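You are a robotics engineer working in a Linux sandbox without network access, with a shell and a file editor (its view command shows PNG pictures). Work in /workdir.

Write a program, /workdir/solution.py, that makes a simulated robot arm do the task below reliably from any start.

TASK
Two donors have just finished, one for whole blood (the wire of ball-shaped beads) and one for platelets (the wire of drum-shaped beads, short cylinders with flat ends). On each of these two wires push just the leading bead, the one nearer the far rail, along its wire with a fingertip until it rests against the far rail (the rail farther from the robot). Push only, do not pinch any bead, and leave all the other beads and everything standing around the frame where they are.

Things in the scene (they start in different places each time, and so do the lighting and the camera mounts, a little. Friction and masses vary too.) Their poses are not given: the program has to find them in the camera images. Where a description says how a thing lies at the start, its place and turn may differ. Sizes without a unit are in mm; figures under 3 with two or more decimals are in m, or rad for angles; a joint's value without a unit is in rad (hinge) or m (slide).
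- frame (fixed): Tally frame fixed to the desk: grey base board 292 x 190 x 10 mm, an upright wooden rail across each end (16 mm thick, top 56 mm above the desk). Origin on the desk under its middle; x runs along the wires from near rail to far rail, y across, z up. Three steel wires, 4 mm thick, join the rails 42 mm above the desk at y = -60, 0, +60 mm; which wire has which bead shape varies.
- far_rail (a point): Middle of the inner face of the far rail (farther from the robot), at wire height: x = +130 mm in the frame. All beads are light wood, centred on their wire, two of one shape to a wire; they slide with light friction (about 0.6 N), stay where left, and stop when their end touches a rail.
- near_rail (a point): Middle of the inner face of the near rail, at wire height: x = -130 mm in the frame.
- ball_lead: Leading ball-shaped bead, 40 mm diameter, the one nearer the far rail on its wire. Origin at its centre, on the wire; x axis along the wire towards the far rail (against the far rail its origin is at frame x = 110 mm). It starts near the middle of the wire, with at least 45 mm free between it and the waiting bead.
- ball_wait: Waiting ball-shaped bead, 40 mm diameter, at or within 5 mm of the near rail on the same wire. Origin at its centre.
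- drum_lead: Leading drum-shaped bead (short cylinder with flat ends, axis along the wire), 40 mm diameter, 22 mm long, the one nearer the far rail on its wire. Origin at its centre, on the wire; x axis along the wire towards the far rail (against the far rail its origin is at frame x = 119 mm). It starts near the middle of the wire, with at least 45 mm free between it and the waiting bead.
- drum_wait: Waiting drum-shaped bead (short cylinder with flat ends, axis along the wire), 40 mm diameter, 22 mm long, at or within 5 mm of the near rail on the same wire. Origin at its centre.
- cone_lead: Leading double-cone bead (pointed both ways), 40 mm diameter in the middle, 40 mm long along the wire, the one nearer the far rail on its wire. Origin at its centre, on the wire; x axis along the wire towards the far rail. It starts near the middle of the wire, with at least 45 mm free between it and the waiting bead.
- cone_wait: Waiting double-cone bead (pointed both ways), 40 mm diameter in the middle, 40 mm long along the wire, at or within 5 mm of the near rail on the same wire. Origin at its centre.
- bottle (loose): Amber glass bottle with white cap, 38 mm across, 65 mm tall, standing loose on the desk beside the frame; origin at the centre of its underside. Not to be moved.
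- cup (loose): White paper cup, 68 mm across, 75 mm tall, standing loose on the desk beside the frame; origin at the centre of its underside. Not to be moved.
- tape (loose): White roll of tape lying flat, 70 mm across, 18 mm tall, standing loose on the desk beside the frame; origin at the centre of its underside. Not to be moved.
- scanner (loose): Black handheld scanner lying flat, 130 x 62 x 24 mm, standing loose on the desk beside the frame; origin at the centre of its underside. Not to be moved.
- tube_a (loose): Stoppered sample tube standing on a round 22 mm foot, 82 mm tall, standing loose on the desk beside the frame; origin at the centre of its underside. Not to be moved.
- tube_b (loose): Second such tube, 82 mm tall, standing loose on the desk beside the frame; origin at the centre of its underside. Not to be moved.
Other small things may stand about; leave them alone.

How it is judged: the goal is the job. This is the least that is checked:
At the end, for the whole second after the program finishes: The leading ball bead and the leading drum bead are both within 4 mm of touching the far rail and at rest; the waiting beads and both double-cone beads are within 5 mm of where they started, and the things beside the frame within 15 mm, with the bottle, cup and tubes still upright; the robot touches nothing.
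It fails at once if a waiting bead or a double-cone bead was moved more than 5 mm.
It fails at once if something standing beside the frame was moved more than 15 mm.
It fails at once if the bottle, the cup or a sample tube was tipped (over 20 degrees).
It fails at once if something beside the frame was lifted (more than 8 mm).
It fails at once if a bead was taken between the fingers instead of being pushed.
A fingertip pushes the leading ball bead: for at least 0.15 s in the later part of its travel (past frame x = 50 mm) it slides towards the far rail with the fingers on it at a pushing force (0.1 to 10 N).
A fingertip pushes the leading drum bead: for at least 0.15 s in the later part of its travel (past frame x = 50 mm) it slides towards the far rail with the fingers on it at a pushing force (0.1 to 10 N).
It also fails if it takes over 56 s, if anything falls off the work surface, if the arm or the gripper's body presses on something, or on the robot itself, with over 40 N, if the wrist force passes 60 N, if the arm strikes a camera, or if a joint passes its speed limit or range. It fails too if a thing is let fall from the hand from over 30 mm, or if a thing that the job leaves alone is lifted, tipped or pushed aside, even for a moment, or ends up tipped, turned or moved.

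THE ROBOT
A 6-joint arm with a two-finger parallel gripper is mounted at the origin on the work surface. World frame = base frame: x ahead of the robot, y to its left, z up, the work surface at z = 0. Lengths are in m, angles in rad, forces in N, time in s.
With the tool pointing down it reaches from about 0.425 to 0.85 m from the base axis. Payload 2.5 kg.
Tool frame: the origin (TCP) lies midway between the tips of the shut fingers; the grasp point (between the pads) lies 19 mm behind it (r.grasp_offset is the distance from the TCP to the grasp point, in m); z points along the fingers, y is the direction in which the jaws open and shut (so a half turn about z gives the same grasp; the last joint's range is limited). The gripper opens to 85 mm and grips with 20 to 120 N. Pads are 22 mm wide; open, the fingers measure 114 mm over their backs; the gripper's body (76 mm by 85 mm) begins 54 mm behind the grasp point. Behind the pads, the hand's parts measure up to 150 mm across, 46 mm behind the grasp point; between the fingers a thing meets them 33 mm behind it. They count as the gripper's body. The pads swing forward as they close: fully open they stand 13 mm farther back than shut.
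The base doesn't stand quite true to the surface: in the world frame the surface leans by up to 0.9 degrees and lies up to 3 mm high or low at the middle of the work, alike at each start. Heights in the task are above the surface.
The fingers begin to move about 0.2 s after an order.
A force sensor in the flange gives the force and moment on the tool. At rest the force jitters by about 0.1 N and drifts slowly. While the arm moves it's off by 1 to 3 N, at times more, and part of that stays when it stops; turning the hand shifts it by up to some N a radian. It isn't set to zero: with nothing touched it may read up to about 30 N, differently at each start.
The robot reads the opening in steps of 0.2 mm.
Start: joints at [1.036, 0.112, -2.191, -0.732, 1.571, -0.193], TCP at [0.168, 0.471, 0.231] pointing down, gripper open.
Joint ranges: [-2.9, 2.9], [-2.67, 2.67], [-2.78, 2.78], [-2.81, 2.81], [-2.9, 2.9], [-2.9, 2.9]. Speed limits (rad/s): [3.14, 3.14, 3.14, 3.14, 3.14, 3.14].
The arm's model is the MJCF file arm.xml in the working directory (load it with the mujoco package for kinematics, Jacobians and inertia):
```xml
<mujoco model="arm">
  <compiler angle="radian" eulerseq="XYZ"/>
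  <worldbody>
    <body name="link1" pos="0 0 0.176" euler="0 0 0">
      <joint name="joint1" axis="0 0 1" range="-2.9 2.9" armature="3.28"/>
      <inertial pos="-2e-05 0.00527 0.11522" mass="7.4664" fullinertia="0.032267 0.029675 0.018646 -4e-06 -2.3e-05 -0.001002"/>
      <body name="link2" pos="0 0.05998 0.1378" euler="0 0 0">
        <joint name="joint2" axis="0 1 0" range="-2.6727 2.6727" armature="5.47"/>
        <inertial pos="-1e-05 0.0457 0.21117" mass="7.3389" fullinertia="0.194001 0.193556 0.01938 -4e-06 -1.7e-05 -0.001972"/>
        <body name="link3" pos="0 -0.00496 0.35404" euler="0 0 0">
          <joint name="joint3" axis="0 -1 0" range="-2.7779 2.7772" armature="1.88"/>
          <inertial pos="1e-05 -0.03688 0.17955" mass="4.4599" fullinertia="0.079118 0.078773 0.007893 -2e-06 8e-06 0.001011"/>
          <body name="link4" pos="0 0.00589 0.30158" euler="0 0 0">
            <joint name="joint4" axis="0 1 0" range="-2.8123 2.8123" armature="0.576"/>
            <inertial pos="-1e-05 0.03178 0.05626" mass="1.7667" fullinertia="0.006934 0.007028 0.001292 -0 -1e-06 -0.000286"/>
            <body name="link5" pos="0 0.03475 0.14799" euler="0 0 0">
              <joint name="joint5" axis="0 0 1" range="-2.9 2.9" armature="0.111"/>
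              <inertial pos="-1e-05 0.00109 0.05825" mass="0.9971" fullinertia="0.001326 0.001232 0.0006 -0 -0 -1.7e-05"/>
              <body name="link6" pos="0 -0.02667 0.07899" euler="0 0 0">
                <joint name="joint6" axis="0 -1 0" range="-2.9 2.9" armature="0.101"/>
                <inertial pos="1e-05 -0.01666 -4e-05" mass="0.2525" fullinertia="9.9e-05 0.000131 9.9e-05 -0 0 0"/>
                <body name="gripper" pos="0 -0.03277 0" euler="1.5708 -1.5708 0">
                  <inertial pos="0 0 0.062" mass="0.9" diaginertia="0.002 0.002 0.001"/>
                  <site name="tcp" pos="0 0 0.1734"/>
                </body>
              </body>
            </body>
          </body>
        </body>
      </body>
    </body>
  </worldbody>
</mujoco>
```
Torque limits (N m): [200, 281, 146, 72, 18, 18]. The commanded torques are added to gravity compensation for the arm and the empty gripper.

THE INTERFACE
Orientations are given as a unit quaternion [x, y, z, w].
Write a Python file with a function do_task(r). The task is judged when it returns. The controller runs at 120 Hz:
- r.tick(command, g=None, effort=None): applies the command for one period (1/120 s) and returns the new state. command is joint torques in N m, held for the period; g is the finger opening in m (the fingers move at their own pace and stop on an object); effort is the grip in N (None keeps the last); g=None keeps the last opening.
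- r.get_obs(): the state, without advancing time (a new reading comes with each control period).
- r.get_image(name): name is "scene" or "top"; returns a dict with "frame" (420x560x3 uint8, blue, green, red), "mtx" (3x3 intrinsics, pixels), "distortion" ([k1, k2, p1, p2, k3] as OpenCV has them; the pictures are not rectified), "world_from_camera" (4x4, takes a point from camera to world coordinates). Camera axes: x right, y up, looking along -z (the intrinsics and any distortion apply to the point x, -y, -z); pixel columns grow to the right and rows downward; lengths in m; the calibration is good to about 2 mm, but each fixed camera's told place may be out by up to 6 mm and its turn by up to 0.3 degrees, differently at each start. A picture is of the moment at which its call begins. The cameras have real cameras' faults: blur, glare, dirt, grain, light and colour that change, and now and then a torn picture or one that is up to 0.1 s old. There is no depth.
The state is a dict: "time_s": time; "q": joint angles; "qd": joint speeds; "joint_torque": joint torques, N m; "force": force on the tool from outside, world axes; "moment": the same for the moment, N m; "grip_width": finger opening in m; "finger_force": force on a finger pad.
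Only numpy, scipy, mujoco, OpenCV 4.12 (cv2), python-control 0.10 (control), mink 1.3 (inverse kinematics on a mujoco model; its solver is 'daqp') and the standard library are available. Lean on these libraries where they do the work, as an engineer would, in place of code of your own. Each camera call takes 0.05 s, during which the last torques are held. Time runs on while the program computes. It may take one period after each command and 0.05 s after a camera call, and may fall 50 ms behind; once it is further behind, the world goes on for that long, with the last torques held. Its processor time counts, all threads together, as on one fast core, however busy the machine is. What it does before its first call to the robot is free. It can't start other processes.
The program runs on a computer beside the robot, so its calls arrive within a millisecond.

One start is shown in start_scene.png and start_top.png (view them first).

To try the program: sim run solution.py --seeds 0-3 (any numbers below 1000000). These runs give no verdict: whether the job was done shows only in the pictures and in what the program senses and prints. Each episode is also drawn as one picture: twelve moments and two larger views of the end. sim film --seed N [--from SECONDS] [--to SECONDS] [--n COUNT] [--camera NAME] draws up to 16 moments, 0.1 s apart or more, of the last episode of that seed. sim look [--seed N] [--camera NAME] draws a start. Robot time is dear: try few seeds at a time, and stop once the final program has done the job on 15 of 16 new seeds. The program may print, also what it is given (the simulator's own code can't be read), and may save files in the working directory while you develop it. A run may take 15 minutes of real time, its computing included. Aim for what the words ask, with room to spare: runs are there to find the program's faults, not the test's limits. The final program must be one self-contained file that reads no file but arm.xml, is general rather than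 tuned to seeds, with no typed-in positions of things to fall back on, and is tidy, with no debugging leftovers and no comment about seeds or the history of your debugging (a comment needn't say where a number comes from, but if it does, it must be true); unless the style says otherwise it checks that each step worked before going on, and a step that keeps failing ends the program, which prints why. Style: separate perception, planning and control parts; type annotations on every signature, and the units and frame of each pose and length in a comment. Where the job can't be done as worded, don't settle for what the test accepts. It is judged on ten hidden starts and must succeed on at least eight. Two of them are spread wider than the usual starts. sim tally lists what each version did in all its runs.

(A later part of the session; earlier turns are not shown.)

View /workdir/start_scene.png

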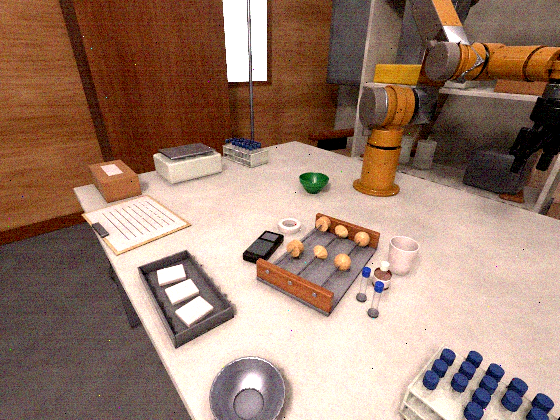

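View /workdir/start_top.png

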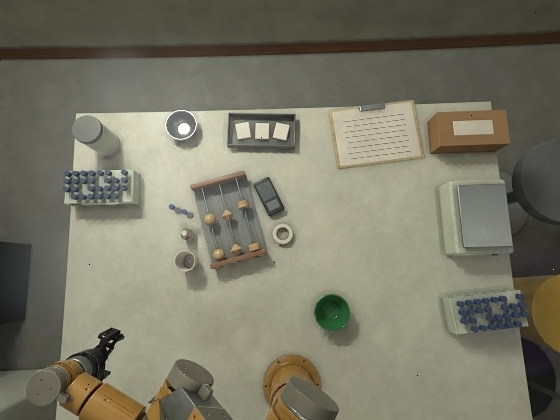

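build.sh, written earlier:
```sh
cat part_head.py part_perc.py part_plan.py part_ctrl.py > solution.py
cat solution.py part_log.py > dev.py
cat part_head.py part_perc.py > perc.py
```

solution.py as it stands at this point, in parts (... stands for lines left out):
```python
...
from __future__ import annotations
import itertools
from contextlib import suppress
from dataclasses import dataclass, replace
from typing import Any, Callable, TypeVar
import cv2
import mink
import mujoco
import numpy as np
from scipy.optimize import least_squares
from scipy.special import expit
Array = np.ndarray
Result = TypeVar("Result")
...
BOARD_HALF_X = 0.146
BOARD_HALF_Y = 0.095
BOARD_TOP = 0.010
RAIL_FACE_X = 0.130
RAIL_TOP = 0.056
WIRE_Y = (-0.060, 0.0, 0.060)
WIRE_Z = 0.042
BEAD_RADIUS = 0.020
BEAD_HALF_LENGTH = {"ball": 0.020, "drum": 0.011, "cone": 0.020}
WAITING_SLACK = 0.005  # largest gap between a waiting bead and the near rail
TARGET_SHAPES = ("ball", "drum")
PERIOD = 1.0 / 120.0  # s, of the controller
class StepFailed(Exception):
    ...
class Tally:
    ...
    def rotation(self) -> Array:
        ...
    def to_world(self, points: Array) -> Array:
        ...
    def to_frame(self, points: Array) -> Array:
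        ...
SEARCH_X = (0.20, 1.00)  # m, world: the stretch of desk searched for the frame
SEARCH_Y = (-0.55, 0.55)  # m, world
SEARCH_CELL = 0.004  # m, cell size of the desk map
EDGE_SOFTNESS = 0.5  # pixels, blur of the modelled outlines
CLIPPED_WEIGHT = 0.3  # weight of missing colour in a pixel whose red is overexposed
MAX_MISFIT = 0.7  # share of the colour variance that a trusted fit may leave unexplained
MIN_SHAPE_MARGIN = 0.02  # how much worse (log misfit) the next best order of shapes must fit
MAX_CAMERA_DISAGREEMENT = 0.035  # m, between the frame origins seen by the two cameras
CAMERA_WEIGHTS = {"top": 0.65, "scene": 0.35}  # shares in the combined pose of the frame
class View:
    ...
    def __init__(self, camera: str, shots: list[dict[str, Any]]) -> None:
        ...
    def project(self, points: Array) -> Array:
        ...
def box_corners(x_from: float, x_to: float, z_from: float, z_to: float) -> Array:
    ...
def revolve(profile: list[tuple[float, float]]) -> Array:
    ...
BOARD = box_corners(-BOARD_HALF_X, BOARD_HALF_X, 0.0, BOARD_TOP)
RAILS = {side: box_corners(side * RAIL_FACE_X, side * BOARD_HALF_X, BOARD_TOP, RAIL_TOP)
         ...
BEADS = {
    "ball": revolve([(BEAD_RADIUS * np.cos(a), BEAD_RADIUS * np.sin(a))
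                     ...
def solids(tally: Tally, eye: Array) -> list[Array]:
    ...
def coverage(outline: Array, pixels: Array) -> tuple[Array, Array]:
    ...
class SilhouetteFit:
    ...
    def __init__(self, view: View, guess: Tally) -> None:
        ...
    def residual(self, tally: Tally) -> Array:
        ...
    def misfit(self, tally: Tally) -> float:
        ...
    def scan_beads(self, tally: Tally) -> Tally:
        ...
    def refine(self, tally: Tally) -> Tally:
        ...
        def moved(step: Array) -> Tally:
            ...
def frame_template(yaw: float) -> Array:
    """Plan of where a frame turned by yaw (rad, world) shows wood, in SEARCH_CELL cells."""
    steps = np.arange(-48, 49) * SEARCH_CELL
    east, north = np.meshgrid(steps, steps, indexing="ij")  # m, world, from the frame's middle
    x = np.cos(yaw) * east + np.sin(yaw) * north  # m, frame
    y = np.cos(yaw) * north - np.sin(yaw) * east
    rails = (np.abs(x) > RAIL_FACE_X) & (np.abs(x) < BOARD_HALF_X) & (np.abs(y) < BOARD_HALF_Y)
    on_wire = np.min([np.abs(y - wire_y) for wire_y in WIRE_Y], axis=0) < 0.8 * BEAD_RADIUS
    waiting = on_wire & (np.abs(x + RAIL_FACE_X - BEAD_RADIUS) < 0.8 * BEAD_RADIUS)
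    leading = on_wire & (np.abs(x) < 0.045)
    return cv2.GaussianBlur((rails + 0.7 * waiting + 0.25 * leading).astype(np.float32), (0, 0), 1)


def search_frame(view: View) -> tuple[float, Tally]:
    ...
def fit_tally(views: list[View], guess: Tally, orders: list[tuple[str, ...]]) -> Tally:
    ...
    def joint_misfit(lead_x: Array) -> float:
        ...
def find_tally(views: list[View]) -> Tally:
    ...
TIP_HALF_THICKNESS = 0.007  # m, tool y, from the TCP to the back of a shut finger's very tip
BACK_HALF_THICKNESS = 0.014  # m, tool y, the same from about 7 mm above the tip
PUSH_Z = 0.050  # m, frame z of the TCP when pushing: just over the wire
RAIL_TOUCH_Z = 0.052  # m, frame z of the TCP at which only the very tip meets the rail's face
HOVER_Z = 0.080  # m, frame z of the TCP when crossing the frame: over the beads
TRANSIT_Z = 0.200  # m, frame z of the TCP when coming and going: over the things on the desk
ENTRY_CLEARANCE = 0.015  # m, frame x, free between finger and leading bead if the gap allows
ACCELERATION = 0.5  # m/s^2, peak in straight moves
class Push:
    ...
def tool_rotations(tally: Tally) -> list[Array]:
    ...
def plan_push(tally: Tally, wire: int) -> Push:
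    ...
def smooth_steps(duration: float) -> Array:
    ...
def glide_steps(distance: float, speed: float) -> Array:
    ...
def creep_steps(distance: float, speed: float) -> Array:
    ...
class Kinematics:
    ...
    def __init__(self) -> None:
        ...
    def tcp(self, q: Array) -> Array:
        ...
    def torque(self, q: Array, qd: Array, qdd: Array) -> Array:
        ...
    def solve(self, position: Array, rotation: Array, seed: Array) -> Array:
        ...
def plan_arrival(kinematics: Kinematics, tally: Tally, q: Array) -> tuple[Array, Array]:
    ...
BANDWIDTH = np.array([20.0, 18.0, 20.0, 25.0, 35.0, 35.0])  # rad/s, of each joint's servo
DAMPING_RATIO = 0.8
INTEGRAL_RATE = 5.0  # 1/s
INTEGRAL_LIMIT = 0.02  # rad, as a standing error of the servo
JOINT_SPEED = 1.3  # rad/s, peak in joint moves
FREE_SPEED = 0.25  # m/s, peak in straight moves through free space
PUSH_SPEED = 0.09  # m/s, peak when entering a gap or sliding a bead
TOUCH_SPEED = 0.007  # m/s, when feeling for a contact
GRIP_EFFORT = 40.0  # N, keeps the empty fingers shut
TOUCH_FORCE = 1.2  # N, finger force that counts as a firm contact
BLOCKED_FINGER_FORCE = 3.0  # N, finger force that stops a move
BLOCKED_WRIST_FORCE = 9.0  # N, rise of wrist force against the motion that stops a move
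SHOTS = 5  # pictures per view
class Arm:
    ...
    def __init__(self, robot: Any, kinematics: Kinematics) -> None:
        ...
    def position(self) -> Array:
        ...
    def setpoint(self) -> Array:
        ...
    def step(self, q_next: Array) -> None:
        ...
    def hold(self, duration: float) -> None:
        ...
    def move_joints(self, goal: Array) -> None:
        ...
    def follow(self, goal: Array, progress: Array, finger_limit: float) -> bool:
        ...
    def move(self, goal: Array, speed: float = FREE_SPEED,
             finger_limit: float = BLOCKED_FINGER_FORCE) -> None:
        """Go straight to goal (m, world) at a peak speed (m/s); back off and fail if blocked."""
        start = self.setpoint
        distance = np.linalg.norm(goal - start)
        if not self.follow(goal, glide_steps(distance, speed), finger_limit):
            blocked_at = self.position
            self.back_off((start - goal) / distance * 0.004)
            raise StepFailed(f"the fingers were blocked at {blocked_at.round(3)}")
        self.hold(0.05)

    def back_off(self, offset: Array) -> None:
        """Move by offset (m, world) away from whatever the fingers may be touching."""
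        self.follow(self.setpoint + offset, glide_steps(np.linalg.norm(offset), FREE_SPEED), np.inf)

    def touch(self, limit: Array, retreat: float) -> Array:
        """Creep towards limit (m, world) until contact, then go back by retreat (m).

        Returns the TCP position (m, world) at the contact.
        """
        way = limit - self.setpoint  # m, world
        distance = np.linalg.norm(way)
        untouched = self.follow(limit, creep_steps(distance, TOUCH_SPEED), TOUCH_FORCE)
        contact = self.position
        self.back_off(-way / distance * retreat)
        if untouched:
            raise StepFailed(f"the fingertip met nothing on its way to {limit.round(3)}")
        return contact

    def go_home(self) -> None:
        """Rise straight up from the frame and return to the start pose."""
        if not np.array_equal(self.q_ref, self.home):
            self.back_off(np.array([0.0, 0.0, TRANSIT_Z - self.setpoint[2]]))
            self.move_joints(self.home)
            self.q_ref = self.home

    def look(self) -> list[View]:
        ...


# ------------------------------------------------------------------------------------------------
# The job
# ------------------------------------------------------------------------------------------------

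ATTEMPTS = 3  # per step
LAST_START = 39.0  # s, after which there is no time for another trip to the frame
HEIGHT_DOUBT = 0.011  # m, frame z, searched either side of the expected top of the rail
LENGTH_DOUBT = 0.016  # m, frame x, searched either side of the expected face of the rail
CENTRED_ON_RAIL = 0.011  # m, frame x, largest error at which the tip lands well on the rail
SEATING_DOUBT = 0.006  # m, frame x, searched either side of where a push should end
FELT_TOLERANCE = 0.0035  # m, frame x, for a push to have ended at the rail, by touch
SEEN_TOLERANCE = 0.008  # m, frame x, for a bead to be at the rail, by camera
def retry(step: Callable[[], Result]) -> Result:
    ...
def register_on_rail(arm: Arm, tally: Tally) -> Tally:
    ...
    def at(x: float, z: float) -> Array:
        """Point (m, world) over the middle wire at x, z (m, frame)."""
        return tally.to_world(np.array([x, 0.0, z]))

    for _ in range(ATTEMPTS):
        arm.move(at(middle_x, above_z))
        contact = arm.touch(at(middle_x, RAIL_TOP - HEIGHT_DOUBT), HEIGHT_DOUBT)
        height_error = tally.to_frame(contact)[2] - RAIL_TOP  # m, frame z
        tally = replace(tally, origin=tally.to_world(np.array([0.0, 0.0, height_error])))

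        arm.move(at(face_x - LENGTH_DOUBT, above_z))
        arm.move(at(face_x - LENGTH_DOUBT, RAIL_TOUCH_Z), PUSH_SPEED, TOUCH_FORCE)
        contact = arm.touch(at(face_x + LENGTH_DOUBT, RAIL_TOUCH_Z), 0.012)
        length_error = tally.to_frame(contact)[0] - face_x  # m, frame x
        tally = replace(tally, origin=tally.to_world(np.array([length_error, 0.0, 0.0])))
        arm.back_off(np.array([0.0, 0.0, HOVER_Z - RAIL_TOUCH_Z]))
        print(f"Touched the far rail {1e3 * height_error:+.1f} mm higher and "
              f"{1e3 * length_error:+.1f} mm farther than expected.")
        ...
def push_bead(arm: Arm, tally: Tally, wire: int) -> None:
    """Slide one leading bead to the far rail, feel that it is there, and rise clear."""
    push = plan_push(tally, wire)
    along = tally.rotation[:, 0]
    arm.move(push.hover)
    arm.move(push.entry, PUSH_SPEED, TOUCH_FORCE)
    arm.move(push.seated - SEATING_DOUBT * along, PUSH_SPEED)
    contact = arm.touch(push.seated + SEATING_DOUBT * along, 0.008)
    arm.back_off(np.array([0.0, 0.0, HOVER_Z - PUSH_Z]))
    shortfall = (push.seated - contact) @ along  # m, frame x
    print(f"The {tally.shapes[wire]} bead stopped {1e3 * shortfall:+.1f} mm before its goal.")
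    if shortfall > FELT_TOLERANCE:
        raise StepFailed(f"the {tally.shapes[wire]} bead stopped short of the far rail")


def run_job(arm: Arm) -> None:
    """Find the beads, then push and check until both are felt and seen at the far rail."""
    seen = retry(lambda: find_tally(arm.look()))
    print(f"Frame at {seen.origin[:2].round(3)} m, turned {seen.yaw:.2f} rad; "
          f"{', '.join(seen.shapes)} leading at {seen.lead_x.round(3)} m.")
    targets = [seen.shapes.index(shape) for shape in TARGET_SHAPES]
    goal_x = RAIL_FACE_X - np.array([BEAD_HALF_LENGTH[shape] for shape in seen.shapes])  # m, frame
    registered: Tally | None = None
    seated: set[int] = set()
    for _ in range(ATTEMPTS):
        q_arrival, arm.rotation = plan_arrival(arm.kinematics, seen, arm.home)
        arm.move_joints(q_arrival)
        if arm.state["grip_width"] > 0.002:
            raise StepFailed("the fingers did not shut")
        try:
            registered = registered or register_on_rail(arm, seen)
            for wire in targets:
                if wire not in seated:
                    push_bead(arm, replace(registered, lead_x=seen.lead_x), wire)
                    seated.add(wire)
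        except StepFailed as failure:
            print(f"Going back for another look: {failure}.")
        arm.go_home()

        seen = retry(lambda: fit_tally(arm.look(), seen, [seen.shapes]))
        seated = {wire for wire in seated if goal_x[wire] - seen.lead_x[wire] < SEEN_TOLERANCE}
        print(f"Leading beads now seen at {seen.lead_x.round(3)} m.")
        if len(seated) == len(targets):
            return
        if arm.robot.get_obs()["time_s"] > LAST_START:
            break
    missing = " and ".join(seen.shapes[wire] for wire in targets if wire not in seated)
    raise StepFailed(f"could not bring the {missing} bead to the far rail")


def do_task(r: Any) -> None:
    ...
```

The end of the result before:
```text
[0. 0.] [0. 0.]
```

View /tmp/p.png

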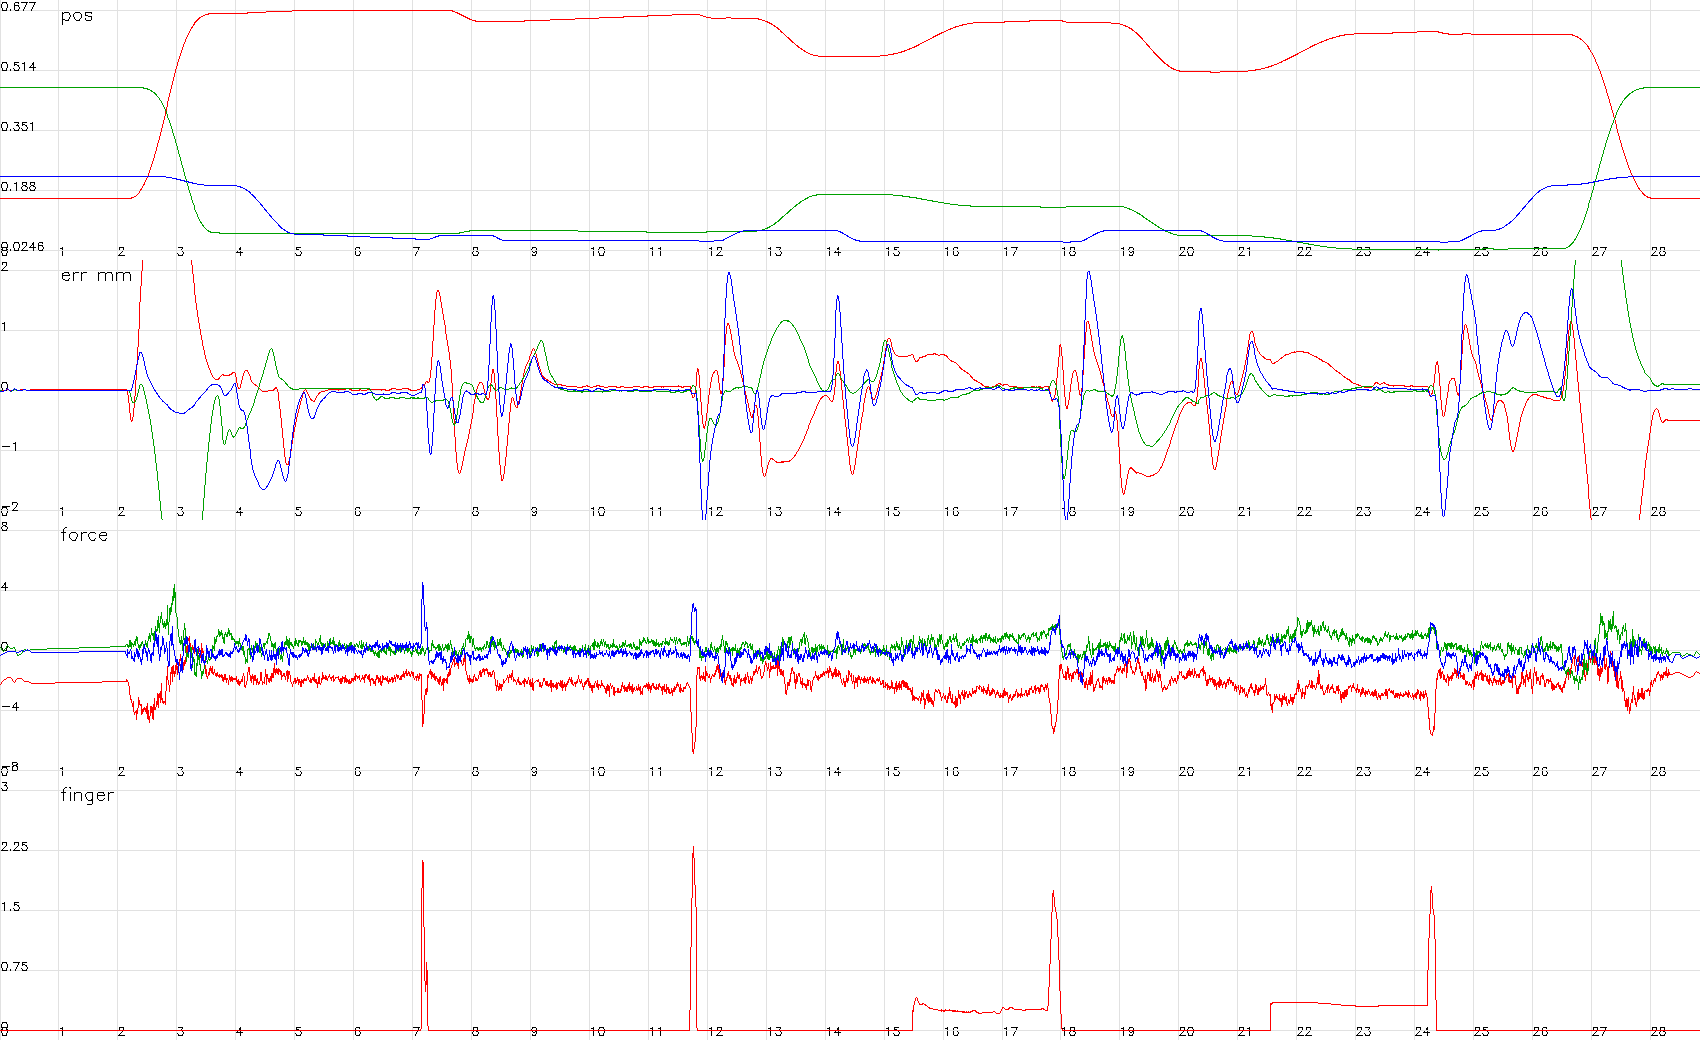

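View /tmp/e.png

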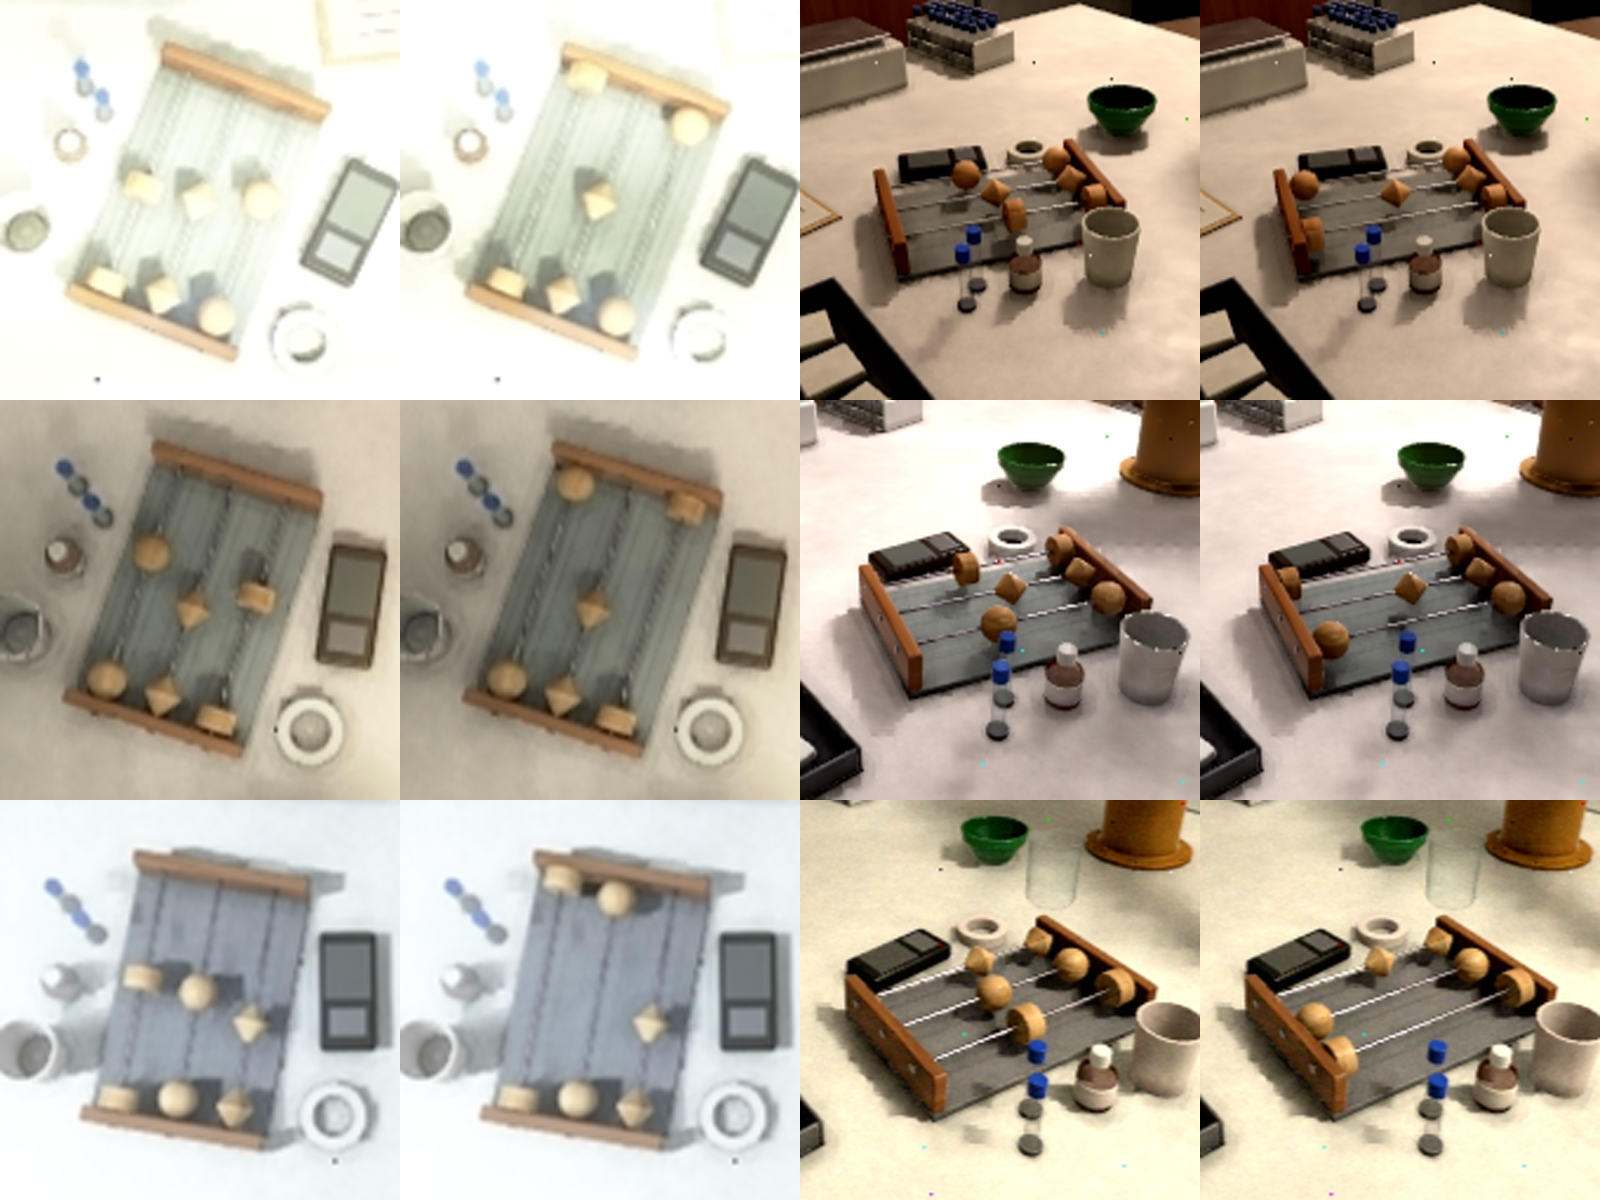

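```bash
cd /workdir; python - <<'E'
s=open('part_ctrl.py').read()
s=s.replace('''        if not np.array_equal(self.q_ref, self.home):
            self.back_off(np.array([0.0, 0.0, TRANSIT_Z - self.setpoint[2]]))
            self.move_joints(self.home)
            self.q_ref = self.home
''','''        self.back_off(np.array([0.0, 0.0, TRANSIT_Z - self.setpoint[2]]))
        self.move_joints(self.home)
''').replace("LAST_START = 39.0","LAST_START = 36.0")
s=s.replace("SHOTS = 5 ","RELEASE = 0.008  # m, back along its way, taken by the fingertip after any contact\nSHUT_WIDTH = 0.002  # m, tool y, largest opening that counts as shut\nSHOTS = 5 ")
s=s.replace("/ distance * 0.004)","/ distance * min(RELEASE, distance))").replace('"grip_width"] > 0.002','"grip_width"] > SHUT_WIDTH')
s=s.replace('''limit: Array, retreat: float) -> Array:
        """Creep towards limit (m, world) until contact, then go back by retreat (m).

        Returns the TCP position (m, world) at the contact.
        """''','''limit: Array) -> Array:
        """Creep towards limit (m, world), touch and let go; the TCP (m, world) at the contact."""''').replace("distance * retreat)","distance * RELEASE)")
s=s.replace("HEIGHT_DOUBT), HEIGHT_DOUBT)","HEIGHT_DOUBT))").replace("RAIL_TOUCH_Z), 0.012)","RAIL_TOUCH_Z))").replace("* along, 0.008)","* along)")
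s=s.replace("RELEASE = 0.008","RELEASE = 0.010")
s=s.replace('''        print(f"Touched the far rail {1e3 * height_error:+.1f} mm higher and "
              f"{1e3 * length_error:+.1f} mm farther than expected.")''','''        print(f"Touching the far rail corrects the frame by {1e3 * height_error:+.1f} mm in "
              f"height and {1e3 * length_error:+.1f} mm along the wires.")''')
s=s.replace('''bead stopped {1e3 * shortfall:+.1f} mm before its goal.")''','''bead stopped with a felt gap of {1e3 * shortfall:.1f} mm.")''')
open('part_ctrl.py','w').write(s)
s=open('part_perc.py').read()
s=s.replace("east, north =","ahead, left =").replace("* east","* ahead").replace("* north","* left")
open('part_perc.py','w').write(s)
E
sh build.sh; python - <<'E'
import numpy as np, itertools
from solution import *
k=Kinematics(); home=np.array([1.0365,.1163,-2.1984,-.7269,1.5708,-.1925]); worst=9; zmin=9; bad=0;n=0
for x,y,yaw in itertools.product((.48,.55,.66),(-.28,0,.28),(-.8,0,.8)):
    t=Tally(np.array([x,y,0]),yaw,('ball','cone','drum'),np.array([-.025,0,-.05]));n+=1
    try:
        q,R=plan_arrival(k,t,home); zmin=min(zmin,min(k.tcp(home+s*(q-home))[2] for s in np.linspace(0,1,20)))
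        for w in (0,2):
            p=plan_push(t,w)
            for a in (p.hover,p.entry,p.seated): q=k.solve(a,R,q); worst=min(worst,(k.model.jnt_range[:,1]-abs(q)).min())
    except StepFailed as e: print(x,y,yaw,e)
print(n,worst,zmin)
E
awk 'length>100' solution.py; cat solution.py
```

```text
27 0.035993026963745844 0.19999999989133802
"""Push the leading ball bead and the leading drum bead of a tally frame to its far rail.

The frame and beads are found by fitting their silhouettes to both cameras. Two light touches on
the fixed far rail then remove the errors in height and along the wires. Each bead is pushed with
the back of one fingertip of the shut gripper, and the result is checked by touch and by camera.

Lengths are in m, angles in rad, forces in N and times in s. Coordinates are named as follows.
  world: the robot's base; x ahead, y left, z up.
  frame: on the desk under the tally frame's middle; x along the wires to the far rail, z up.
  tool:  at the TCP; z along the fingers, y the way the jaws open.
"""
from __future__ import annotations

import itertools
from contextlib import suppress
from dataclasses import dataclass, replace
from typing import Any, Callable, TypeVar

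import cv2
import mink
import mujoco
import numpy as np
from scipy.optimize import least_squares
from scipy.special import expit

Array = np.ndarray
Result = TypeVar("Result")

# The tally frame (m, frame coordinates).
BOARD_HALF_X = 0.146
BOARD_HALF_Y = 0.095
BOARD_TOP = 0.010
RAIL_FACE_X = 0.130
RAIL_TOP = 0.056
WIRE_Y = (-0.060, 0.0, 0.060)
WIRE_Z = 0.042
BEAD_RADIUS = 0.020
BEAD_HALF_LENGTH = {"ball": 0.020, "drum": 0.011, "cone": 0.020}
WAITING_SLACK = 0.005  # largest gap between a waiting bead and the near rail
TARGET_SHAPES = ("ball", "drum")

PERIOD = 1.0 / 120.0  # s, of the controller


class StepFailed(Exception):
    """A step of the job did not work; the message says why."""


@dataclass(frozen=True)
class Tally:
    """Where the tally frame stands and how its beads lie. Wires are in the order of WIRE_Y."""

    origin: Array  # m, world
    yaw: float  # rad, about world z, from world x to frame x
    shapes: tuple[str, ...]
    lead_x: Array  # m, frame x of the centre of each leading bead

    @property
    def rotation(self) -> Array:
        """World-from-frame rotation matrix."""
        cos, sin = np.cos(self.yaw), np.sin(self.yaw)
        return np.array([[cos, -sin, 0.0], [sin, cos, 0.0], [0.0, 0.0, 1.0]])

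    def to_world(self, points: Array) -> Array:
        """Points (m, frame) to points (m, world)."""
        return points @ self.rotation.T + self.origin

    def to_frame(self, points: Array) -> Array:
        """Points (m, world) to points (m, frame)."""
        return (points - self.origin) @ self.rotation


# ------------------------------------------------------------------------------------------------
# Perception
# ------------------------------------------------------------------------------------------------

SEARCH_X = (0.20, 1.00)  # m, world: the stretch of desk searched for the frame
SEARCH_Y = (-0.55, 0.55)  # m, world
SEARCH_CELL = 0.004  # m, cell size of the desk map
EDGE_SOFTNESS = 0.5  # pixels, blur of the modelled outlines
CLIPPED_WEIGHT = 0.3  # weight of missing colour in a pixel whose red is overexposed
MAX_MISFIT = 0.7  # share of the colour variance that a trusted fit may leave unexplained
MIN_SHAPE_MARGIN = 0.02  # how much worse (log misfit) the next best order of shapes must fit
MAX_CAMERA_DISAGREEMENT = 0.035  # m, between the frame origins seen by the two cameras
CAMERA_WEIGHTS = {"top": 0.65, "scene": 0.35}  # shares in the combined pose of the frame


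class View:
    """One camera's calibration and its picture as colour differences, in which wood stands out."""

    def __init__(self, camera: str, shots: list[dict[str, Any]]) -> None:
        self.weight = CAMERA_WEIGHTS[camera]
        # The median over several shots removes tears, grain and flicker.
        stack = np.stack([shot["frame"] for shot in shots])
        bgr = np.median(stack, axis=0).astype(np.float32)
        self.chroma = bgr[..., 2:] - bgr[..., :2]  # red minus blue, red minus green
        self.clipped = bgr[..., 2] > 248.0
        pose = np.asarray(shots[0]["world_from_camera"], float)  # m, world
        self.position = pose[:3, 3]  # m, world
        self.axes = pose[:3, :3] * [1.0, -1.0, -1.0]  # OpenCV's camera axes, world
        self.intrinsics = np.asarray(shots[0]["mtx"], float)
        self.distortion = np.asarray(shots[0]["distortion"], float)

    def project(self, points: Array) -> Array:
        """Points (m, world) to pixels (column, row)."""
        local = (points - self.position) @ self.axes
        zero = np.zeros(3)
        return cv2.projectPoints(local, zero, zero, self.intrinsics, self.distortion)[0][:, 0]


def box_corners(x_from: float, x_to: float, z_from: float, z_to: float) -> Array:
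    """Corners (m, frame) of a box as wide as the board, between the given limits (m, frame)."""
    sides = (-BOARD_HALF_Y, BOARD_HALF_Y)
    return np.array(list(itertools.product((x_from, x_to), sides, (z_from, z_to))))


def revolve(profile: list[tuple[float, float]]) -> Array:
    """Surface points (m, about the bead's centre) from rings given as (x, radius) in m."""
    turns = np.linspace(0.0, 2 * np.pi, 16, endpoint=False)
    return np.array([(x, r * np.cos(a), r * np.sin(a)) for x, r in profile for a in turns])


BOARD = box_corners(-BOARD_HALF_X, BOARD_HALF_X, 0.0, BOARD_TOP)
RAILS = {side: box_corners(side * RAIL_FACE_X, side * BOARD_HALF_X, BOARD_TOP, RAIL_TOP)
         for side in (-1, 1)}
BEADS = {
    "ball": revolve([(BEAD_RADIUS * np.cos(a), BEAD_RADIUS * np.sin(a))
                     for a in np.linspace(0.2, np.pi - 0.2, 7)]),
    "drum": revolve([(side * BEAD_HALF_LENGTH["drum"], BEAD_RADIUS) for side in (-1, 1)]),
    "cone": revolve([(-BEAD_HALF_LENGTH["cone"], 0.003), (0.0, BEAD_RADIUS),
                     (BEAD_HALF_LENGTH["cone"], 0.003)]),
}


def solids(tally: Tally, eye: Array) -> list[Array]:
    """The convex parts as points (m, frame), back to front as seen from eye (m, frame)."""
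    beads = []
    for shape, y, lead_x in zip(tally.shapes, WIRE_Y, tally.lead_x):
        waiting_x = -RAIL_FACE_X + WAITING_SLACK / 2 + BEAD_HALF_LENGTH[shape]
        beads += [(shape, np.array([x, y, WIRE_Z])) for x in (waiting_x, lead_x)]
    beads.sort(key=lambda bead: -np.linalg.norm(bead[1] - eye))
    parts = [BEADS[shape] + centre for shape, centre in beads]
    for side, rail in RAILS.items():
        in_front = side * eye[0] > RAIL_FACE_X
        parts.insert(len(parts) if in_front else 0, rail)
    return [BOARD] + parts


def coverage(outline: Array, pixels: Array) -> tuple[Array, Array]:
    """Indices of the pixels near the convex hull of outline (pixels), and the share it covers."""
    low, high = outline.min(axis=0) - 3.0, outline.max(axis=0) + 3.0
    columns, rows = pixels
    near = np.flatnonzero((columns > low[0]) & (columns < high[0])
                          & (rows > low[1]) & (rows < high[1]))
    hull = outline[cv2.convexHull(outline.astype(np.float32), returnPoints=False)[:, 0]]
    edges = np.roll(hull, -1, axis=0) - hull
    inward = edges[:, ::-1] * [-1.0, 1.0] / np.linalg.norm(edges, axis=1, keepdims=True)
    depth = (inward @ pixels[:, near] - np.sum(inward * hull, axis=1, keepdims=True)).min(axis=0)
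    return near, expit(depth / EDGE_SOFTNESS)


class SilhouetteFit:
    """Compares a drawing of the tally frame with the patch of a view around a first guess."""

    def __init__(self, view: View, guess: Tally) -> None:
        self.view = view
        envelope = box_corners(-BOARD_HALF_X, BOARD_HALF_X, 0.0, WIRE_Z + BEAD_RADIUS)
        outline = cv2.convexHull(view.project(guess.to_world(envelope)).round().astype(np.int32))
        mask = cv2.fillConvexPoly(np.zeros(view.chroma.shape[:2], np.uint8), outline, 1)
        rows, columns = np.nonzero(cv2.dilate(mask, np.ones((9, 9), np.uint8)))
        if rows.size == 0:
            raise StepFailed("the frame is out of a camera's view")
        self.pixels = np.array([columns, rows], float)
        self.colours = view.chroma[rows, columns].astype(float)
        self.weights = np.where(view.clipped[rows, columns], CLIPPED_WEIGHT, 1.0)

    def residual(self, tally: Tally) -> Array:
        """Picture minus drawing, with each part given the colour that fits best."""
        parts = solids(tally, tally.to_frame(self.view.position))
        shares = np.zeros((1 + len(parts), len(self.colours)))
        shares[0] = 1.0  # the desk
        for part, points in enumerate(parts, start=1):
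            near, covered = coverage(self.view.project(tally.to_world(points)), self.pixels)
            shares[:, near] *= 1.0 - covered
            shares[part, near] = covered
        weighted = shares * self.weights
        paints = np.linalg.lstsq(weighted @ shares.T, weighted @ self.colours, rcond=None)[0]
        excess = self.colours - shares.T @ paints
        # Overexposure can wash colour out of a pixel but cannot add any.
        return np.where(excess < 0.0, excess * self.weights[:, None], excess).ravel()

    def misfit(self, tally: Tally) -> float:
        """Share of the patch's colour variance that the drawing leaves unexplained."""
        return float(np.mean(self.residual(tally) ** 2) / (self.colours.var(axis=0).mean() + 1e-9))

    def scan_beads(self, tally: Tally) -> Tally:
        """Place each leading bead roughly, by trying places all along its wire."""
        for wire, shape in enumerate(tally.shapes):
            places = np.linspace(-0.075, RAIL_FACE_X - BEAD_HALF_LENGTH[shape], 16)  # m, frame x
            on_wire = np.arange(len(WIRE_Y)) == wire
            tally = min((replace(tally, lead_x=np.where(on_wire, x, tally.lead_x)) for x in places),
                        key=self.misfit)
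        return tally

    def refine(self, tally: Tally) -> Tally:
        """Adjust the frame's place and turn and the leading beads' places to the picture."""
        def moved(step: Array) -> Tally:
            # step: origin x, y (m, world), yaw (rad), three bead places (m, frame x)
            return replace(tally, origin=tally.origin + [step[0], step[1], 0.0],
                           yaw=tally.yaw + step[2], lead_x=tally.lead_x + step[3:])

        scale = 0.005 * np.array([1.0, 1.0, 8.0, 1.0, 1.0, 1.0])
        return moved(least_squares(lambda step: self.residual(moved(step)), np.zeros(6),
                                   x_scale=scale, ftol=2e-3, max_nfev=12).x)


def frame_template(yaw: float) -> Array:
    """Plan of where a frame turned by yaw (rad, world) shows wood, in SEARCH_CELL cells."""
    steps = np.arange(-48, 49) * SEARCH_CELL
    ahead, left = np.meshgrid(steps, steps, indexing="ij")  # m, world, from the frame's middle
    x = np.cos(yaw) * ahead + np.sin(yaw) * left  # m, frame
    y = np.cos(yaw) * left - np.sin(yaw) * ahead
    rails = (np.abs(x) > RAIL_FACE_X) & (np.abs(x) < BOARD_HALF_X) & (np.abs(y) < BOARD_HALF_Y)
    on_wire = np.min([np.abs(y - wire_y) for wire_y in WIRE_Y], axis=0) < 0.8 * BEAD_RADIUS
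    waiting = on_wire & (np.abs(x + RAIL_FACE_X - BEAD_RADIUS) < 0.8 * BEAD_RADIUS)
    leading = on_wire & (np.abs(x) < 0.045)
    return cv2.GaussianBlur((rails + 0.7 * waiting + 0.25 * leading).astype(np.float32), (0, 0), 1)


def search_frame(view: View) -> tuple[float, Tally]:
    """Match score and rough pose of the frame, from a map of wood colour over the desk."""
    xs, ys = np.arange(*SEARCH_X, SEARCH_CELL), np.arange(*SEARCH_Y, SEARCH_CELL)  # m, world
    cells = np.stack(np.meshgrid(xs, ys, [WIRE_Z], indexing="ij"), axis=-1).reshape(-1, 3)
    lookup = view.project(cells).reshape(len(xs), len(ys), 2).astype(np.float32)
    wood = cv2.remap(view.chroma.sum(axis=2), lookup, None, cv2.INTER_LINEAR,
                     borderMode=cv2.BORDER_REPLICATE)
    matches = []
    for yaw in np.radians(np.arange(-88.0, 89.0, 4.0)):
        template = frame_template(yaw)
        _, score, _, (column, row) = cv2.minMaxLoc(
            cv2.matchTemplate(wood, template, cv2.TM_CCOEFF_NORMED))
        half = len(template) // 2
        matches.append((score, xs[row + half], ys[column + half], yaw))
    score, x, y, yaw = max(matches)
    return score, Tally(np.array([x, y, 0.0]), float(yaw), ("ball",) * 3, np.zeros(3))


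def fit_tally(views: list[View], guess: Tally, orders: list[tuple[str, ...]]) -> Tally:
    """Fit the frame near guess to each view, and combine the views that show it clearly.

    orders lists the ways in which the shapes may be shared out among the wires.
    """
    sightings = []
    for view in views:
        fit = SilhouetteFit(view, guess)
        rough = fit.refine(fit.scan_beads(guess))
        fit = SilhouetteFit(view, rough)
        rough = fit.scan_beads(rough)
        tallies = [fit.refine(replace(rough, shapes=order)) for order in orders]
        if (min(map(fit.misfit, tallies)) < MAX_MISFIT
                and np.linalg.norm(rough.origin - guess.origin) < MAX_CAMERA_DISAGREEMENT):
            sightings.append((fit, tallies))
    if not sightings:
        raise StepFailed("neither camera shows the tally frame clearly")

    scores = sum(np.log([fit.misfit(tally) for tally in tallies]) for fit, tallies in sightings)
    best = int(np.argmin(scores))
    if np.any(np.delete(scores, best) < scores[best] + MIN_SHAPE_MARGIN):
        raise StepFailed("the bead shapes cannot be told apart")
    chosen = [(fit, tallies[best]) for fit, tallies in sightings]

    def joint_misfit(lead_x: Array) -> float:
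        """How badly bead places (m, frame x) suit all the views together."""
        return sum(np.log(fit.misfit(replace(tally, lead_x=lead_x))) for fit, tally in chosen)

    # A bead may be hidden from one camera, so each bead's place can come from either.
    places = itertools.product(*np.transpose([tally.lead_x for _, tally in chosen]))
    weights = [fit.view.weight for fit, _ in chosen]
    return Tally(origin=np.average([tally.origin for _, tally in chosen], axis=0, weights=weights),
                 yaw=float(np.average([tally.yaw for _, tally in chosen], weights=weights)),
                 shapes=orders[best], lead_x=min(map(np.array, places), key=joint_misfit))


def find_tally(views: list[View]) -> Tally:
    """Find the frame, the shape on each wire and the leading beads."""
    _, guess = max(map(search_frame, views), key=lambda match: match[0])
    return fit_tally(views, guess, list(itertools.permutations(BEAD_HALF_LENGTH)))


# ------------------------------------------------------------------------------------------------
# Planning
# ------------------------------------------------------------------------------------------------

TIP_HALF_THICKNESS = 0.007  # m, tool y, from the TCP to the back of a shut finger's very tip
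BACK_HALF_THICKNESS = 0.014  # m, tool y, the same from about 7 mm above the tip
PUSH_Z = 0.050  # m, frame z of the TCP when pushing: just over the wire
RAIL_TOUCH_Z = 0.052  # m, frame z of the TCP at which only the very tip meets the rail's face
HOVER_Z = 0.080  # m, frame z of the TCP when crossing the frame: over the beads
TRANSIT_Z = 0.200  # m, frame z of the TCP when coming and going: over the things on the desk
< truncated lines 301-346 >
... and ACCELERATION."""
    return smooth_steps(max(1.875 * distance / speed, np.sqrt(5.77 * distance / ACCELERATION), 0.4))


def creep_steps(distance: float, speed: float) -> Array:
    """Progress from 0 to 1 over distance (m) at an even speed (m/s) after a soft start."""
    ramp = 0.2  # s
    t = np.arange(1, int((distance / speed + ramp) / PERIOD) + 2) * PERIOD
    return np.minimum(np.cumsum(speed * np.minimum(t / ramp, 1.0)) * PERIOD / distance, 1.0)


class Kinematics:
    """Forward and inverse kinematics and dynamics of the arm."""

    def __init__(self) -> None:
        self.model = mujoco.MjModel.from_xml_path("arm.xml")
        self.model.opt.gravity[:] = 0.0  # the robot makes up for gravity itself
        self.data = mujoco.MjData(self.model)
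        self.configuration = mink.Configuration(self.model)
        self.task = mink.FrameTask("tcp", "site", position_cost=1.0, orientation_cost=0.3)

    def tcp(self, q: Array) -> Array:
        """TCP position (m, world) at joint angles q (rad)."""
        self.data.qpos[:] = q
        mujoco.mj_kinematics(self.model, self.data)
        return self.data.site("tcp").xpos.copy()

    def torque(self, q: Array, qd: Array, qdd: Array) -> Array:
        """Joint torques (N m) that give acceleration qdd at state q, qd (rad, s)."""
        self.data.qpos[:], self.data.qvel[:], self.data.qacc[:] = q, qd, qdd
        mujoco.mj_inverse(self.model, self.data)
        return self.data.qfrc_inverse.copy()

    def solve(self, position: Array, rotation: Array, seed: Array) -> Array:
        """Joint angles (rad) near seed for a TCP position (m, world) and world-from-tool turn."""
        self.configuration.update(seed)
        self.task.set_target(
            mink.SE3.from_rotation_and_translation(mink.SO3.from_matrix(rotation), position))
        for _ in range(60):
            step = mink.solve_ik(self.configuration, [self.task], 1.0, "daqp", damping=1e-8)
            self.configuration.integrate_inplace(step, 0.3 / max(np.abs(step).max(), 0.3))
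            if np.abs(step).max() < 1e-4:
                break
        if np.linalg.norm(self.task.compute_error(self.configuration)) > 1e-3:
            raise StepFailed(f"the arm cannot reach {position.round(3)}")
        return self.configuration.q


def plan_arrival(kinematics: Kinematics, tally: Tally, q: Array) -> tuple[Array, Array]:
    """Joint angles (rad) and world-from-tool rotation high over the far rail, coming from q."""
    over_rail = tally.to_world(np.array([RAIL_FACE_X, 0.0, TRANSIT_Z]))  # m, world
    options = []
    for rotation in tool_rotations(tally):
        with suppress(StepFailed):
            options.append((kinematics.solve(over_rail, rotation, q), rotation))
    if not options:
        raise StepFailed("the far rail is out of reach")
    return min(options, key=lambda option: abs(option[0][5]))  # most room in the last joint


# ------------------------------------------------------------------------------------------------
# Control
# ------------------------------------------------------------------------------------------------

BANDWIDTH = np.array([20.0, 18.0, 20.0, 25.0, 35.0, 35.0])  # rad/s, of each joint's servo
DAMPING_RATIO = 0.8
INTEGRAL_RATE = 5.0  # 1/s
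INTEGRAL_LIMIT = 0.02  # rad, as a standing error of the servo
JOINT_SPEED = 1.3  # rad/s, peak in joint moves
FREE_SPEED = 0.25  # m/s, peak in straight moves through free space
PUSH_SPEED = 0.09  # m/s, peak when entering a gap or sliding a bead
TOUCH_SPEED = 0.007  # m/s, when feeling for a contact
GRIP_EFFORT = 40.0  # N, keeps the empty fingers shut
TOUCH_FORCE = 1.2  # N, finger force that counts as a firm contact
BLOCKED_FINGER_FORCE = 3.0  # N, finger force that stops a move
BLOCKED_WRIST_FORCE = 9.0  # N, rise of wrist force against the motion that stops a move
RELEASE = 0.010  # m, back along its way, taken by the fingertip after any contact
SHUT_WIDTH = 0.002  # m, tool y, largest opening that counts as shut
SHOTS = 5  # pictures per view


class Arm:
    """Computed-torque joint servo with straight, force-guarded moves of the downward tool."""

    def __init__(self, robot: Any, kinematics: Kinematics) -> None:
        self.robot = robot
        self.kinematics = kinematics
        self.state = robot.get_obs()
        self.home = np.array(self.state["q"], float)  # rad, clear of both cameras' views
        self.q_ref = self.home  # rad
        self.qd_ref = np.zeros(6)  # rad/s
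        self.integral = np.zeros(6)  # rad
        self.wrist_force = np.array(self.state["force"], float)  # N, world, low-passed
        self.finger_force = 0.0  # N, low-passed
        self.rotation = np.eye(3)  # world-from-tool, kept in straight moves

    @property
    def position(self) -> Array:
        """Measured TCP position (m, world)."""
        return self.kinematics.tcp(self.state["q"])

    @property
    def setpoint(self) -> Array:
        """Commanded TCP position (m, world)."""
        return self.kinematics.tcp(self.q_ref)

    def step(self, q_next: Array) -> None:
        """Servo towards q_next (rad) for one period, with the fingers shut."""
        q, qd = np.asarray(self.state["q"]), np.asarray(self.state["qd"])
        qd_next = (q_next - self.q_ref) / PERIOD
        error = self.q_ref - q
        self.integral = np.clip(self.integral + INTEGRAL_RATE * PERIOD * error,
                                -INTEGRAL_LIMIT, INTEGRAL_LIMIT)
        qdd = ((qd_next - self.qd_ref) / PERIOD + BANDWIDTH ** 2 * (error + self.integral)
               + 2 * DAMPING_RATIO * BANDWIDTH * (qd_next - qd))
        self.state = self.robot.tick(self.kinematics.torque(q, qd, qdd), g=0.0, effort=GRIP_EFFORT)
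        self.q_ref, self.qd_ref = q_next, qd_next
        self.wrist_force += 0.5 * (self.state["force"] - self.wrist_force)
        self.finger_force += 0.5 * (self.state["finger_force"] - self.finger_force)

    def hold(self, duration: float) -> None:
        """Stop and stand still for duration (s)."""
        self.qd_ref = np.zeros(6)
        for _ in range(round(duration / PERIOD)):
            self.step(self.q_ref)

    def move_joints(self, goal: Array) -> None:
        """Move to the joint angles goal (rad) and check that the arm got there."""
        start = self.q_ref
        for share in smooth_steps(max(1.875 * np.abs(goal - start).max() / JOINT_SPEED, 0.6)):
            self.step(start + share * (goal - start))
        self.hold(0.2)
        if np.abs(self.state["q"] - goal).max() > 0.03:
            raise StepFailed("the arm did not follow a joint move")

    def follow(self, goal: Array, progress: Array, finger_limit: float) -> bool:
        """Go straight to goal (m, world). False if finger_limit (N) or the wrist stopped it."""
        start = self.setpoint
        direction = (goal - start) / max(np.linalg.norm(goal - start), 1e-9)
        tare = self.wrist_force.copy()
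        for share in progress:
            point = start + share * (goal - start)  # m, world
            self.step(self.kinematics.solve(point, self.rotation, self.q_ref))
            if (self.finger_force > finger_limit
                    or (tare - self.wrist_force) @ direction > BLOCKED_WRIST_FORCE):
                self.qd_ref = np.zeros(6)
                return False
        return True

    def move(self, goal: Array, speed: float = FREE_SPEED,
             finger_limit: float = BLOCKED_FINGER_FORCE) -> None:
        """Go straight to goal (m, world) at a peak speed (m/s); back off and fail if blocked."""
        start = self.setpoint
        distance = np.linalg.norm(goal - start)
        if not self.follow(goal, glide_steps(distance, speed), finger_limit):
            blocked_at = self.position
            self.back_off((start - goal) / distance * min(RELEASE, distance))
            raise StepFailed(f"the fingers were blocked at {blocked_at.round(3)}")
        self.hold(0.05)

    def back_off(self, offset: Array) -> None:
        """Move by offset (m, world) away from whatever the fingers may be touching."""
        self.follow(self.setpoint + offset, glide_steps(np.linalg.norm(offset), FREE_SPEED), np.inf)

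    def touch(self, limit: Array) -> Array:
        """Creep towards limit (m, world), touch and let go; the TCP (m, world) at the contact."""
        way = limit - self.setpoint  # m, world
        distance = np.linalg.norm(way)
        untouched = self.follow(limit, creep_steps(distance, TOUCH_SPEED), TOUCH_FORCE)
        contact = self.position
        self.back_off(-way / distance * RELEASE)
        if untouched:
            raise StepFailed(f"the fingertip met nothing on its way to {limit.round(3)}")
        return contact

    def go_home(self) -> None:
        """Rise straight up from the frame and return to the start pose."""
        self.back_off(np.array([0.0, 0.0, TRANSIT_Z - self.setpoint[2]]))
        self.move_joints(self.home)

    def look(self) -> list[View]:
        """Take pictures with both cameras, the arm resting on its gravity compensation."""
        shots: dict[str, list[dict[str, Any]]] = {camera: [] for camera in CAMERA_WEIGHTS}
        self.integral = np.zeros(6)
        for _, camera in itertools.product(range(SHOTS), shots):
            self.state = self.robot.tick(np.zeros(6), g=0.0, effort=GRIP_EFFORT)
            shots[camera].append(self.robot.get_image(camera))
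        return [View(camera, pictures) for camera, pictures in shots.items()]


# ------------------------------------------------------------------------------------------------
# The job
# ------------------------------------------------------------------------------------------------

ATTEMPTS = 3  # per step
LAST_START = 36.0  # s, after which there is no time for another trip to the frame
HEIGHT_DOUBT = 0.011  # m, frame z, searched either side of the expected top of the rail
LENGTH_DOUBT = 0.016  # m, frame x, searched either side of the expected face of the rail
CENTRED_ON_RAIL = 0.011  # m, frame x, largest error at which the tip lands well on the rail
SEATING_DOUBT = 0.006  # m, frame x, searched either side of where a push should end
FELT_TOLERANCE = 0.0035  # m, frame x, for a push to have ended at the rail, by touch
SEEN_TOLERANCE = 0.008  # m, frame x, for a bead to be at the rail, by camera


def retry(step: Callable[[], Result]) -> Result:
    """Run a step, again if it fails, and pass on its last failure."""
    for _ in range(ATTEMPTS - 1):
        try:
            return step()
        except StepFailed as failure:
            print(f"Trying again: {failure}.")
    return step()


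def register_on_rail(arm: Arm, tally: Tally) -> Tally:
    """Correct the frame's height and its place along the wires by touching the far rail."""
    middle_x = (RAIL_FACE_X + BOARD_HALF_X) / 2  # m, frame x, the middle of the rail's top
    face_x = RAIL_FACE_X - TIP_HALF_THICKNESS  # m, frame x of the TCP touching the rail's face
    above_z = RAIL_TOP + HEIGHT_DOUBT  # m, frame z

    def at(x: float, z: float) -> Array:
        """Point (m, world) over the middle wire at x, z (m, frame)."""
        return tally.to_world(np.array([x, 0.0, z]))

    for _ in range(ATTEMPTS):
        arm.move(at(middle_x, above_z))
        contact = arm.touch(at(middle_x, RAIL_TOP - HEIGHT_DOUBT))
        height_error = tally.to_frame(contact)[2] - RAIL_TOP  # m, frame z
        tally = replace(tally, origin=tally.to_world(np.array([0.0, 0.0, height_error])))

        arm.move(at(face_x - LENGTH_DOUBT, above_z))
        arm.move(at(face_x - LENGTH_DOUBT, RAIL_TOUCH_Z), PUSH_SPEED, TOUCH_FORCE)
        contact = arm.touch(at(face_x + LENGTH_DOUBT, RAIL_TOUCH_Z))
        length_error = tally.to_frame(contact)[0] - face_x  # m, frame x
        tally = replace(tally, origin=tally.to_world(np.array([length_error, 0.0, 0.0])))
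        arm.back_off(np.array([0.0, 0.0, HOVER_Z - RAIL_TOUCH_Z]))
        print(f"Touching the far rail corrects the frame by {1e3 * height_error:+.1f} mm in "
              f"height and {1e3 * length_error:+.1f} mm along the wires.")
        if abs(length_error) < CENTRED_ON_RAIL:
            return tally
    raise StepFailed("the touches on the far rail do not agree")


def push_bead(arm: Arm, tally: Tally, wire: int) -> None:
    """Slide one leading bead to the far rail, feel that it is there, and rise clear."""
    push = plan_push(tally, wire)
    along = tally.rotation[:, 0]
    arm.move(push.hover)
    arm.move(push.entry, PUSH_SPEED, TOUCH_FORCE)
    arm.move(push.seated - SEATING_DOUBT * along, PUSH_SPEED)
    contact = arm.touch(push.seated + SEATING_DOUBT * along)
    arm.back_off(np.array([0.0, 0.0, HOVER_Z - PUSH_Z]))
    shortfall = (push.seated - contact) @ along  # m, frame x
    print(f"The {tally.shapes[wire]} bead stopped with a felt gap of {1e3 * shortfall:.1f} mm.")
    if shortfall > FELT_TOLERANCE:
        raise StepFailed(f"the {tally.shapes[wire]} bead stopped short of the far rail")


def run_job(arm: Arm) -> None:
    """Find the beads, then push and check until both are felt and seen at the far rail."""
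    seen = retry(lambda: find_tally(arm.look()))
    print(f"Frame at {seen.origin[:2].round(3)} m, turned {seen.yaw:.2f} rad; "
          f"{', '.join(seen.shapes)} leading at {seen.lead_x.round(3)} m.")
    targets = [seen.shapes.index(shape) for shape in TARGET_SHAPES]
    goal_x = RAIL_FACE_X - np.array([BEAD_HALF_LENGTH[shape] for shape in seen.shapes])  # m, frame
    registered: Tally | None = None
    seated: set[int] = set()
    for _ in range(ATTEMPTS):
        q_arrival, arm.rotation = plan_arrival(arm.kinematics, seen, arm.home)
        arm.move_joints(q_arrival)
        if arm.state["grip_width"] > SHUT_WIDTH:
            raise StepFailed("the fingers did not shut")
        try:
            registered = registered or register_on_rail(arm, seen)
            for wire in targets:
                if wire not in seated:
                    push_bead(arm, replace(registered, lead_x=seen.lead_x), wire)
                    seated.add(wire)
        except StepFailed as failure:
            print(f"Going back for another look: {failure}.")
        arm.go_home()

        seen = retry(lambda: fit_tally(arm.look(), seen, [seen.shapes]))
        seated = {wire for wire in seated if goal_x[wire] - seen.lead_x[wire] < SEEN_TOLERANCE}
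        print(f"Leading beads now seen at {seen.lead_x.round(3)} m.")
        if len(seated) == len(targets):
            return
        if arm.robot.get_obs()["time_s"] > LAST_START:
            break
    missing = " and ".join(seen.shapes[wire] for wire in targets if wire not in seated)
    raise StepFailed(f"could not bring the {missing} bead to the far rail")


def do_task(r: Any) -> None:
    """Entry point: do the job with the robot interface r, or print why it could not be done."""
    arm = Arm(r, Kinematics())
    try:
        run_job(arm)
        print("Done: both beads rest against the far rail.")
    except StepFailed as failure:
        print(f"Stopped: {failure}.")
```

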